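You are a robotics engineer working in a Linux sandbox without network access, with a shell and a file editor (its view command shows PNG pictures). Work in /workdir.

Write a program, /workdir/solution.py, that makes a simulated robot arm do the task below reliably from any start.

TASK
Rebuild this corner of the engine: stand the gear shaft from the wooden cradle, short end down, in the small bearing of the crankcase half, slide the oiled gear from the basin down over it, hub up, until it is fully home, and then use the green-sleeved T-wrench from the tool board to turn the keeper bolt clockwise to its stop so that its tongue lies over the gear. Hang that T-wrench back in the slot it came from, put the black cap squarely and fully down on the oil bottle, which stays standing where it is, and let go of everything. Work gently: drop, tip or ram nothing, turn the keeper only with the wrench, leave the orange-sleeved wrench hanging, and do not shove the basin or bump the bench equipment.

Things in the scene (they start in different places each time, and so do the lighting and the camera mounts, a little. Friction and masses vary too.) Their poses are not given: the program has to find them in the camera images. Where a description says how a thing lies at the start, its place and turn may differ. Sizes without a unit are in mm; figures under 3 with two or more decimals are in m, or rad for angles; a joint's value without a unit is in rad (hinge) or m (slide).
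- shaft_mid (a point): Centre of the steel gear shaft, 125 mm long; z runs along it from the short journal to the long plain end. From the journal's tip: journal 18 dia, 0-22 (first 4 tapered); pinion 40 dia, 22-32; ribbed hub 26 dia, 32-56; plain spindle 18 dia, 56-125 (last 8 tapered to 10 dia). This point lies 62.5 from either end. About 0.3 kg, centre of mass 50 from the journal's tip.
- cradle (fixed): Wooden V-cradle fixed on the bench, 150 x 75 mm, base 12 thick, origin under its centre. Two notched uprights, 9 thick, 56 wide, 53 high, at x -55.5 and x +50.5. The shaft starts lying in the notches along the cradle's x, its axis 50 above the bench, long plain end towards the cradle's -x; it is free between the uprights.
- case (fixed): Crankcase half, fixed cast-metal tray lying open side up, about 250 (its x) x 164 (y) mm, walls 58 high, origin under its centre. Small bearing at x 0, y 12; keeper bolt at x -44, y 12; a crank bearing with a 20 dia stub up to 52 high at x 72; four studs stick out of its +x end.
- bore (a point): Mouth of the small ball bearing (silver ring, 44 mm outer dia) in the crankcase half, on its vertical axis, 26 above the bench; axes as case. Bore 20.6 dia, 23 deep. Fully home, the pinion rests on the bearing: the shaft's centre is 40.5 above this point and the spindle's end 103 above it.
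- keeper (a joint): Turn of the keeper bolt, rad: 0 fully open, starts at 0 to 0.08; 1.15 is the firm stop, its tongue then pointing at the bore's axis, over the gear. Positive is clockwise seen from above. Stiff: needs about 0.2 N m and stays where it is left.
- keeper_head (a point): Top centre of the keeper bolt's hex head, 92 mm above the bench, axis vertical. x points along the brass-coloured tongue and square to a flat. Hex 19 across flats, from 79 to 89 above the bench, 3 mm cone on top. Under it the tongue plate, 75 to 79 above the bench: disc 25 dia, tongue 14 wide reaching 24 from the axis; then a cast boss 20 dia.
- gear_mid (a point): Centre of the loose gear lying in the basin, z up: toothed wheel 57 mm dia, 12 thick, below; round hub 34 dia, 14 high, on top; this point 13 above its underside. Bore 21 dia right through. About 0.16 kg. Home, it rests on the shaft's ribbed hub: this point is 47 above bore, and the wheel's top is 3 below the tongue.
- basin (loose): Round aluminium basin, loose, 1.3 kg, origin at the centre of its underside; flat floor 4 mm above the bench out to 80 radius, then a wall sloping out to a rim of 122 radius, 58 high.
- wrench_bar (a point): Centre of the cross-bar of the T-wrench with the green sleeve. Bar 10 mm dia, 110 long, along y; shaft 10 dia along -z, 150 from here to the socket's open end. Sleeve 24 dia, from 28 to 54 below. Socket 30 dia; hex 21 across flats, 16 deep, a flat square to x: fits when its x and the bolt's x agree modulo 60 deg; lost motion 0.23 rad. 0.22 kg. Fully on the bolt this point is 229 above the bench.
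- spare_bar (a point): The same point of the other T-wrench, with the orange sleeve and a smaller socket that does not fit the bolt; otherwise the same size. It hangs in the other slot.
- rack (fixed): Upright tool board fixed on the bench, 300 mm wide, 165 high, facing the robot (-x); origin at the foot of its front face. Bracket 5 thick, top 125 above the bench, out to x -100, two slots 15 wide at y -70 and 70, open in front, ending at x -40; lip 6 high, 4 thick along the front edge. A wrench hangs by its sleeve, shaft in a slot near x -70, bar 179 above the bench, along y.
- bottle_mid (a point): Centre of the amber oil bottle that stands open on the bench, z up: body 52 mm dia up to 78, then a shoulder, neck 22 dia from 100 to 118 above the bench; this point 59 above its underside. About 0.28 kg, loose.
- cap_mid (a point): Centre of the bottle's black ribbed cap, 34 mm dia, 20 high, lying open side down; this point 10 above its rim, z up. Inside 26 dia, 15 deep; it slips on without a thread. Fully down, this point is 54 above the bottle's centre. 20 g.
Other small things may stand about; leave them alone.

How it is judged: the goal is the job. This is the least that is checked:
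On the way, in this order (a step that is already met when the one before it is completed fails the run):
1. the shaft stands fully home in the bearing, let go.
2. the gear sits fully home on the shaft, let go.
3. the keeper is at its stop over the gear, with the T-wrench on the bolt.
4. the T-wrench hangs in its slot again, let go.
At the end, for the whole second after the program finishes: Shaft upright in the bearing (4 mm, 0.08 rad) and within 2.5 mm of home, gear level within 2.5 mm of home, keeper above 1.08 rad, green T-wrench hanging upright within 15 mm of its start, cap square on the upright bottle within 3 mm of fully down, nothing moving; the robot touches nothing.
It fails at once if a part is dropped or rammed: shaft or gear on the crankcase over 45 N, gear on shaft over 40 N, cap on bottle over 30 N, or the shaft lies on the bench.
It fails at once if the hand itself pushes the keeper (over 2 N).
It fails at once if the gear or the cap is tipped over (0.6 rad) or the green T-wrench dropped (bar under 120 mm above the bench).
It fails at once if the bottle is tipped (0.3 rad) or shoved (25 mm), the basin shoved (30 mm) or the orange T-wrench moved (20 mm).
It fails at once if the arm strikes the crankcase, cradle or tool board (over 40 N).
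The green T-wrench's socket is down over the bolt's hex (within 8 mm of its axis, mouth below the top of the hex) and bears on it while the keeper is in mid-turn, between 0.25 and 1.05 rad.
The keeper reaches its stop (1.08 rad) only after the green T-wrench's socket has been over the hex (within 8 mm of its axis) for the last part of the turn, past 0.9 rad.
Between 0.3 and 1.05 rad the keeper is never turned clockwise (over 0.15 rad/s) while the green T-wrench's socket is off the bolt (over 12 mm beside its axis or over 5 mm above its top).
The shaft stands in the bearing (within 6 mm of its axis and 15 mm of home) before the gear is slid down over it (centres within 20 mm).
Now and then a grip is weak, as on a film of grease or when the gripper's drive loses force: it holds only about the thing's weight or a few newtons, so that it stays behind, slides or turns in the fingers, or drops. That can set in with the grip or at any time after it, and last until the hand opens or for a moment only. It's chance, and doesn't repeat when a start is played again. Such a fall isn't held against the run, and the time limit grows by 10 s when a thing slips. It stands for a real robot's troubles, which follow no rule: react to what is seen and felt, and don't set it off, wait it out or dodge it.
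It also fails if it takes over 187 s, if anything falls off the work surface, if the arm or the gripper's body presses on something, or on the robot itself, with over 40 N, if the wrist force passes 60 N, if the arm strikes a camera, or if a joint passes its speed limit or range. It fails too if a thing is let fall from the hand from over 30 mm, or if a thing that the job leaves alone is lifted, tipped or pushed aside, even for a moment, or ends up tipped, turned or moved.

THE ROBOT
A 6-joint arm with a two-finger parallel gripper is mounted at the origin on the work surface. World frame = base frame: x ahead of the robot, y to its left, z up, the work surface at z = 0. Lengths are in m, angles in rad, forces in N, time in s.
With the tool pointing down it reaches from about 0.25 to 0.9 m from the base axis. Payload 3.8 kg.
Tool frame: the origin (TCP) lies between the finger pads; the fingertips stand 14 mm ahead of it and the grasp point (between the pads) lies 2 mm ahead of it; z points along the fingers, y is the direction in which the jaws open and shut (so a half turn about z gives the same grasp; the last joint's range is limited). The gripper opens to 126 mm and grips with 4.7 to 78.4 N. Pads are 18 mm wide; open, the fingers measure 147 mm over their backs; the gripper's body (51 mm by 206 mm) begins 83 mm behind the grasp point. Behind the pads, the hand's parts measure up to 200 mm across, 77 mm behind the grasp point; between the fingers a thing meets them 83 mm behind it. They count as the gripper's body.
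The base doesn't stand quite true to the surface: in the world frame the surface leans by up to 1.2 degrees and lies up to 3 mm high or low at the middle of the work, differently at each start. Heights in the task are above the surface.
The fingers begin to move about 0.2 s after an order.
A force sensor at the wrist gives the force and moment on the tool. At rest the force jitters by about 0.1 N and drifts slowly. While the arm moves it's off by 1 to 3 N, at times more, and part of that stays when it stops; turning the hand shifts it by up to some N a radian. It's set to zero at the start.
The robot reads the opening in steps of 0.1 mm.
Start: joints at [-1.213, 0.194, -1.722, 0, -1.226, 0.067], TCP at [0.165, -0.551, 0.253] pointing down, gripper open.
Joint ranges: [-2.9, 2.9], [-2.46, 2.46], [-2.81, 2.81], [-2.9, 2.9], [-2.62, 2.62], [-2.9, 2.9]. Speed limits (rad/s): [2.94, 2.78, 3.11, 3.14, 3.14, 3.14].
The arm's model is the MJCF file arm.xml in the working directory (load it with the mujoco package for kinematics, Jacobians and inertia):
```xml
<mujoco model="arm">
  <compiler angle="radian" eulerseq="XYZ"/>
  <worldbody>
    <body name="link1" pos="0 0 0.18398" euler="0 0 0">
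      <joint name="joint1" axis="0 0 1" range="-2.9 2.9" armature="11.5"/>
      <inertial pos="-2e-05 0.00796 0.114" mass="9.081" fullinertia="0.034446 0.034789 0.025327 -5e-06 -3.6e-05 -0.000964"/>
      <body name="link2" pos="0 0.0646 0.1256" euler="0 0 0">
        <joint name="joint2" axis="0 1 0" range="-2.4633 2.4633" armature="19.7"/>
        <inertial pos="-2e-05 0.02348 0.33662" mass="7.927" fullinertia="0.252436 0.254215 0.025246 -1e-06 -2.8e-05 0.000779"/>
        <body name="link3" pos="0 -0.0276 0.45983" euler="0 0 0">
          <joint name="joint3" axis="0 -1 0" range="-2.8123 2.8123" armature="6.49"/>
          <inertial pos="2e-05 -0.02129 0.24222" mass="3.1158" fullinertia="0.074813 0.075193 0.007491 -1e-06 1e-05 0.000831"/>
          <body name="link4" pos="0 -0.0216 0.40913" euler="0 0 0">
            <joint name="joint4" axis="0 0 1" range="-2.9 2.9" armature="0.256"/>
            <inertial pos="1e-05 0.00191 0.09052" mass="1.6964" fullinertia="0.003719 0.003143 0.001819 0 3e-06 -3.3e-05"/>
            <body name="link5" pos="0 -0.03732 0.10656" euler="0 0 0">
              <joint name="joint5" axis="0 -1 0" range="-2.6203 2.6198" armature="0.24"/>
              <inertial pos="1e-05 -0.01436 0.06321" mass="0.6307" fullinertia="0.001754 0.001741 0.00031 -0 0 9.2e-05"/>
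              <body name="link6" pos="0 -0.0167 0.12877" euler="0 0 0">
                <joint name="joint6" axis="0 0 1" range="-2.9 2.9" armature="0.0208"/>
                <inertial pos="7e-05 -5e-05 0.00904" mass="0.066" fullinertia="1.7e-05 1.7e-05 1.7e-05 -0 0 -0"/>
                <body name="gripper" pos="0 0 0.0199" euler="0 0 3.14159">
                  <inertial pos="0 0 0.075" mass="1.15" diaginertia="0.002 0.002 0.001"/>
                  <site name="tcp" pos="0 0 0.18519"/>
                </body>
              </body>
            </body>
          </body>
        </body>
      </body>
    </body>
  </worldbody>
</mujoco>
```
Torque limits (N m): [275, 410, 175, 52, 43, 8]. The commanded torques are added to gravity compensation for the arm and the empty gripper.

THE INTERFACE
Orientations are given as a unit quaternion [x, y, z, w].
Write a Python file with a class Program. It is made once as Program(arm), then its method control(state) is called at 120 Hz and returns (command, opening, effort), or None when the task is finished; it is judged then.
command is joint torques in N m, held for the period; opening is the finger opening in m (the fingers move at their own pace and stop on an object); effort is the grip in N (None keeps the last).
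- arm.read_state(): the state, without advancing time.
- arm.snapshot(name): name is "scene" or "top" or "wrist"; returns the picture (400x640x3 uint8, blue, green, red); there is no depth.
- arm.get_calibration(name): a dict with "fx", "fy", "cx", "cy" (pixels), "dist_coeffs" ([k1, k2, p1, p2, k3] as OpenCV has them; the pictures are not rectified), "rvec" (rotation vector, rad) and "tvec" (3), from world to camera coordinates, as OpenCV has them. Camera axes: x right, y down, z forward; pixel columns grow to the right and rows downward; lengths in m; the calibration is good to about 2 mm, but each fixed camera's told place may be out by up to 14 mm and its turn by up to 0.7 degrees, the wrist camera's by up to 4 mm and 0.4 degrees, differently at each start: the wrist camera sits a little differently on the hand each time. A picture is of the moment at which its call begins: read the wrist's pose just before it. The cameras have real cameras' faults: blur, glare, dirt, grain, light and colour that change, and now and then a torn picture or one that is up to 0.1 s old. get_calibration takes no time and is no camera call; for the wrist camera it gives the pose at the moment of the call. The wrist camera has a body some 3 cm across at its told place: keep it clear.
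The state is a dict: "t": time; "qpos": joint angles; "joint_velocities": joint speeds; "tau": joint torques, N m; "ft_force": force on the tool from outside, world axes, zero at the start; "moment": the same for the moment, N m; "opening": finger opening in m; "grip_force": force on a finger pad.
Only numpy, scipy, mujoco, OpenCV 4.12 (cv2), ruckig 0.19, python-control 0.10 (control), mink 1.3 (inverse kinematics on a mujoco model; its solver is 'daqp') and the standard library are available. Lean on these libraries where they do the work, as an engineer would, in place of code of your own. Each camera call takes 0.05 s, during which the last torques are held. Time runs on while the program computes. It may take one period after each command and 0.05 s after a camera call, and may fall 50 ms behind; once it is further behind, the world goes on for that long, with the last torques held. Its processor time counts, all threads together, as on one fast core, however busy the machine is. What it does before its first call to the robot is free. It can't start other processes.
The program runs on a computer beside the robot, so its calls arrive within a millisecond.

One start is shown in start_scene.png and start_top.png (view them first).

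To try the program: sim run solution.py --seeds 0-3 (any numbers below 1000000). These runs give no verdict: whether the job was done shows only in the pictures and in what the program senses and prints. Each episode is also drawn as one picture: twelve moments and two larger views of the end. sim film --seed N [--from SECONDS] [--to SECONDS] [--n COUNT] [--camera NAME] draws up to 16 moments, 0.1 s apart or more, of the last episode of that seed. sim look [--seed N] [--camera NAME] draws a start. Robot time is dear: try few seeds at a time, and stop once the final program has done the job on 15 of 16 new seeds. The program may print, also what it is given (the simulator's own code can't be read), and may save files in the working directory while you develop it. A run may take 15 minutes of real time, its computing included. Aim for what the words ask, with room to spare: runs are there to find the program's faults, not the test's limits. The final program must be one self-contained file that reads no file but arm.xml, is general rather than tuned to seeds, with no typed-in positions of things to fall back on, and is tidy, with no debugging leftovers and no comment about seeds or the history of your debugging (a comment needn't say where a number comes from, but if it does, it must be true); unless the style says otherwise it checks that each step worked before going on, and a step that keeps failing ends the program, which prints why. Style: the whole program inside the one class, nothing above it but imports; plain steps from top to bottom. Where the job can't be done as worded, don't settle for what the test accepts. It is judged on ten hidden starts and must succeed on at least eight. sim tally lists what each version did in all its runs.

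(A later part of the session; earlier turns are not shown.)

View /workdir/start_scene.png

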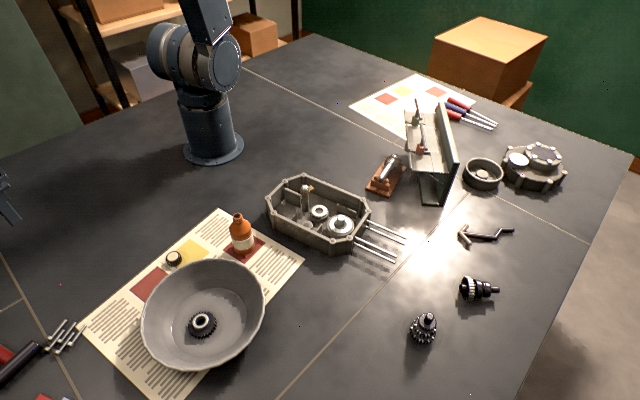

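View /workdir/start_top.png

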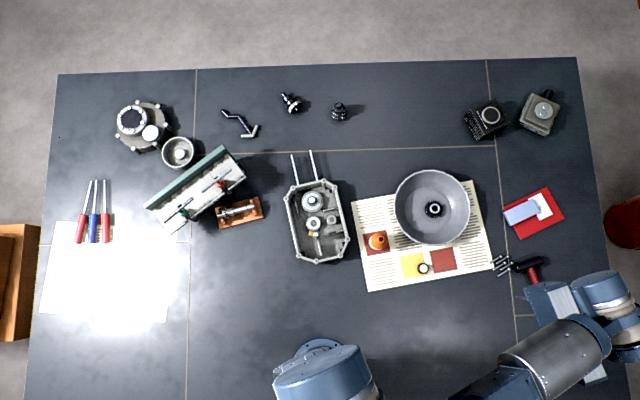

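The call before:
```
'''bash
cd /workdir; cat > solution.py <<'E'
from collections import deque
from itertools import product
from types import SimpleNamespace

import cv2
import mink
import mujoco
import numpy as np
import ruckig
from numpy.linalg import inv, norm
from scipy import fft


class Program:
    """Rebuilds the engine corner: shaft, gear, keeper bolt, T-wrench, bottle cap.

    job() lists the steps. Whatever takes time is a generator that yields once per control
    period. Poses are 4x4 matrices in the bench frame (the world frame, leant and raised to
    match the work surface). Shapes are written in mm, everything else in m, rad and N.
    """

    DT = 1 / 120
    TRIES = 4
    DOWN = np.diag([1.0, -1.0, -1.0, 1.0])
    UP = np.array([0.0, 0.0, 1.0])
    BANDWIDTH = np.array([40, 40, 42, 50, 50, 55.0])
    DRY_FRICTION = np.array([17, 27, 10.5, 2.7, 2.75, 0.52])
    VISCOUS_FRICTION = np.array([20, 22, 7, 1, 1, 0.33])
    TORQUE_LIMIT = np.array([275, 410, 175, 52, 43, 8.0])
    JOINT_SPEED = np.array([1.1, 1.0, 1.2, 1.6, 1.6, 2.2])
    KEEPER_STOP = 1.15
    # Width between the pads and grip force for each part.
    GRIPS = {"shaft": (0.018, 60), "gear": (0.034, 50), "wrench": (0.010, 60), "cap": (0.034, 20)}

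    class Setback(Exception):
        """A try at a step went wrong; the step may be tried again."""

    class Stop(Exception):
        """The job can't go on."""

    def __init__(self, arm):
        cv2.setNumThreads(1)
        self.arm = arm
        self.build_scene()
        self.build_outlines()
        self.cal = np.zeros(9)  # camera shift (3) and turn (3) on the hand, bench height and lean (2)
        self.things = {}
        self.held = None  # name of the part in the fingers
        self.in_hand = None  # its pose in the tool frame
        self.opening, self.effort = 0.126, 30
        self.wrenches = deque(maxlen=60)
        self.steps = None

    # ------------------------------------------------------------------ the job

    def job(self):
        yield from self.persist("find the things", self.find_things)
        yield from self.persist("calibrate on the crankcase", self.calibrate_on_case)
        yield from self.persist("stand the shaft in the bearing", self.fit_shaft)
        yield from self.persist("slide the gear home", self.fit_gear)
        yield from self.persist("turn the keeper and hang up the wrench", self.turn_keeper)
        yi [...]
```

```text
seed 1: ran (115.52 s, 2.8 s of it while the program computed)
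  peaks (forces smoothed over 0.04 s; joint_speed as a share of its limit): {'wrist_N': 5.83, 'joint_speed': 0.7}
  printed:
       0.0 s  find the things
       5.9 s      detect case [472.6 -20.3   0. ] [0.0, 0.0, 0.198] (0.548 0.553 1.100)
       5.9 s      cal [0. 0. 0.] [0.0, 0.0, 0.0] ([-0.02  0.11 -0.46  1.93  0.76  2.21 -0.47 -2.65 15.13] 0.721)
       5.9 s      detect rack [601.1 325.6   0. ] [0.0, 0.0, 0.544] (0.699 0.732 1.048)
       5.9 s      detect cradle [451.8 187.1   0. ] [0.0, 0.0, 1.814] (1.033 1.063 1.490)
       5.9 s      detect basin [ 609.7 -294.3    0. ] [0.0, 0.0, 0.0] (0.442 0.451 0.875)
       5.9 s      cal [0. 0. 0.] [0.0, 0.0, 0.0] ([ 0.06  0.1  -0.48  2.2   0.14  2.23 -0.48 -1.43 16.91] 0.679)
       5.9 s      detect gear [ 597.3 -292.9   17. ] [0.0, 0.0, -0.0] (0.467 0.607 1.253)
       5.9 s      detect bottle [ 381.5 -269.9   59. ] [0.0, 0.0, 0.0] (0.247 0.352 1.061)
       5.9 s      detect cap [ 451.3 -418.4   10. ] [0.0, 0.0, -0.0] (0.495 0.579 1.115)
       5.9 s  calibrate on the crankcase
      15.9 s      cal [0. 0. 0.] [0.0, 0.0, 0.0] ([ 2.68 -1.   -0.53  2.18  0.49  2.23 -0.57 -2.09 16.97] 0.678)
      15.9 s      keeper [-0.1  0.   0. ] [0.0, 0.0, 1.141] (0.636 0.009)
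      15.9 s  stand the shaft in the bearing
      18.8 s      shaft [-2.1  0.1 50. ] [-0.002, -1.571, -0.002] (0.524 0.294)
      21.9 s      grip [15.5  0.   8.5] [-2.619, -0.329, 1.467] (0.017 59.999)
      22.9 s      hold [ 0.5  0.  -0.4] [0.0, -0.027, -0.0] 0.484
      26.9 s      hold [ 0.4 -0.1 -0.3] [-0.0, -0.007, -0.0] 0.407
      30.9 s      seat [ 0.1 -0.6  0.5] [0.0, 0.001, 0.002] 0j
      39.2 s      shaft home [ 0.6 -0.6  0.5] [0.0, 0.0, 0.0] 0.538
      39.2 s  slide the gear home
      43.1 s      gear [ 1.2 -3.1  0.1] [0.0, 0.0, 0.0] 0.580
      46.1 s      grip [ 0.2  0.  15.5] [2.491, -1.913, -0.0] (0.033 50.000)
      47.0 s      hold [ 0.4  0.  -0.3] [-0.0, -0.017, 0.0] 0.564
      50.2 s      hold [ 1.3  0.1 -1.3] [-0.0, -0.014, -0.0] 0.561
      55.2 s      seat [-0.  -0.3  0.3] [-0.0, 0.001, 1.832] 0j
      59.7 s      gear home [ 0.1 -0.5 -0.4] [0.0, 0.0, 0.0] 0.403
      59.7 s  turn the keeper and hang up the wrench
      64.5 s      wrench [-72.6  70.3 179.5] [0.0, 0.0, -0.114] (0.385 (-0.047 0.035))
      66.8 s      grip [ 0.4  0.  -5.9] [-2.22, -2.222, 0.001] (0.009 59.728)
      67.7 s      hold [-0.2 -0.2 -2.4] [-0.0, 0.015, -0.0] 0.509
      72.9 s      hold [-0.2 -0.3 -2.7] [-0.0, 0.015, -0.0] 0.459
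      76.2 s      seat [0.5 0.1 0. ] [0.002, -0.0, -2.094] 0j
      81.3 s      turned [0. 0. 0.] [0.0, 0.0, 0.0] (1.558 1.256)
      85.6 s      hold [-0.7 -0.2 -1.7] [0.0, 0.046, 0.0] 0.467
      90.3 s      hung [ 0.2 -0.5 -0. ] [-0.002, -0.0, 0.001] 0
      92.2 s      wrench home [ 0.2 -0.9 -0.1] [0.0, 0.0, 0.034] 0.632
      95.1 s      keeper [-0. -0.  0.] [0.0, 0.0, -0.003] (0.818 1.153)
      95.1 s  cap the bottle
      97.6 s      bottle [-0.3 -0.1 -0.5] [0.0, 0.0, 0.0] 0.509
     100.6 s      cap [ 1. -3.  0.] [0.0, 0.0, 0.0] 0.644
     102.9 s      grip [-0.3  0.   8. ] [-1.913, -2.492, -0.002] (0.034 20.000)
     103.8 s      hold [-0.1  0.   1. ] [-0.0, 0.043, -0.0] 0.644
     106.4 s      hold [-0.1  0.   0.8] [0.0, 0.045, 0.0] 0.681
     109.5 s      seat [-0.  -0.2  0.6] [-0.001, 0.0, 0.349] 0j
     113.7 s      cap home [-0.  -0.1  0.2] [0.0, 0.0, 0.0] 0.581
     114.2 s  finished
    saved /workdir/data/r_223761276.pkl
seed 1 drawn, picture: /workdir/pics/film_17_1.png
1 run

real	4m28.185s
user	0m0.054s
sys	0m0.022s
```

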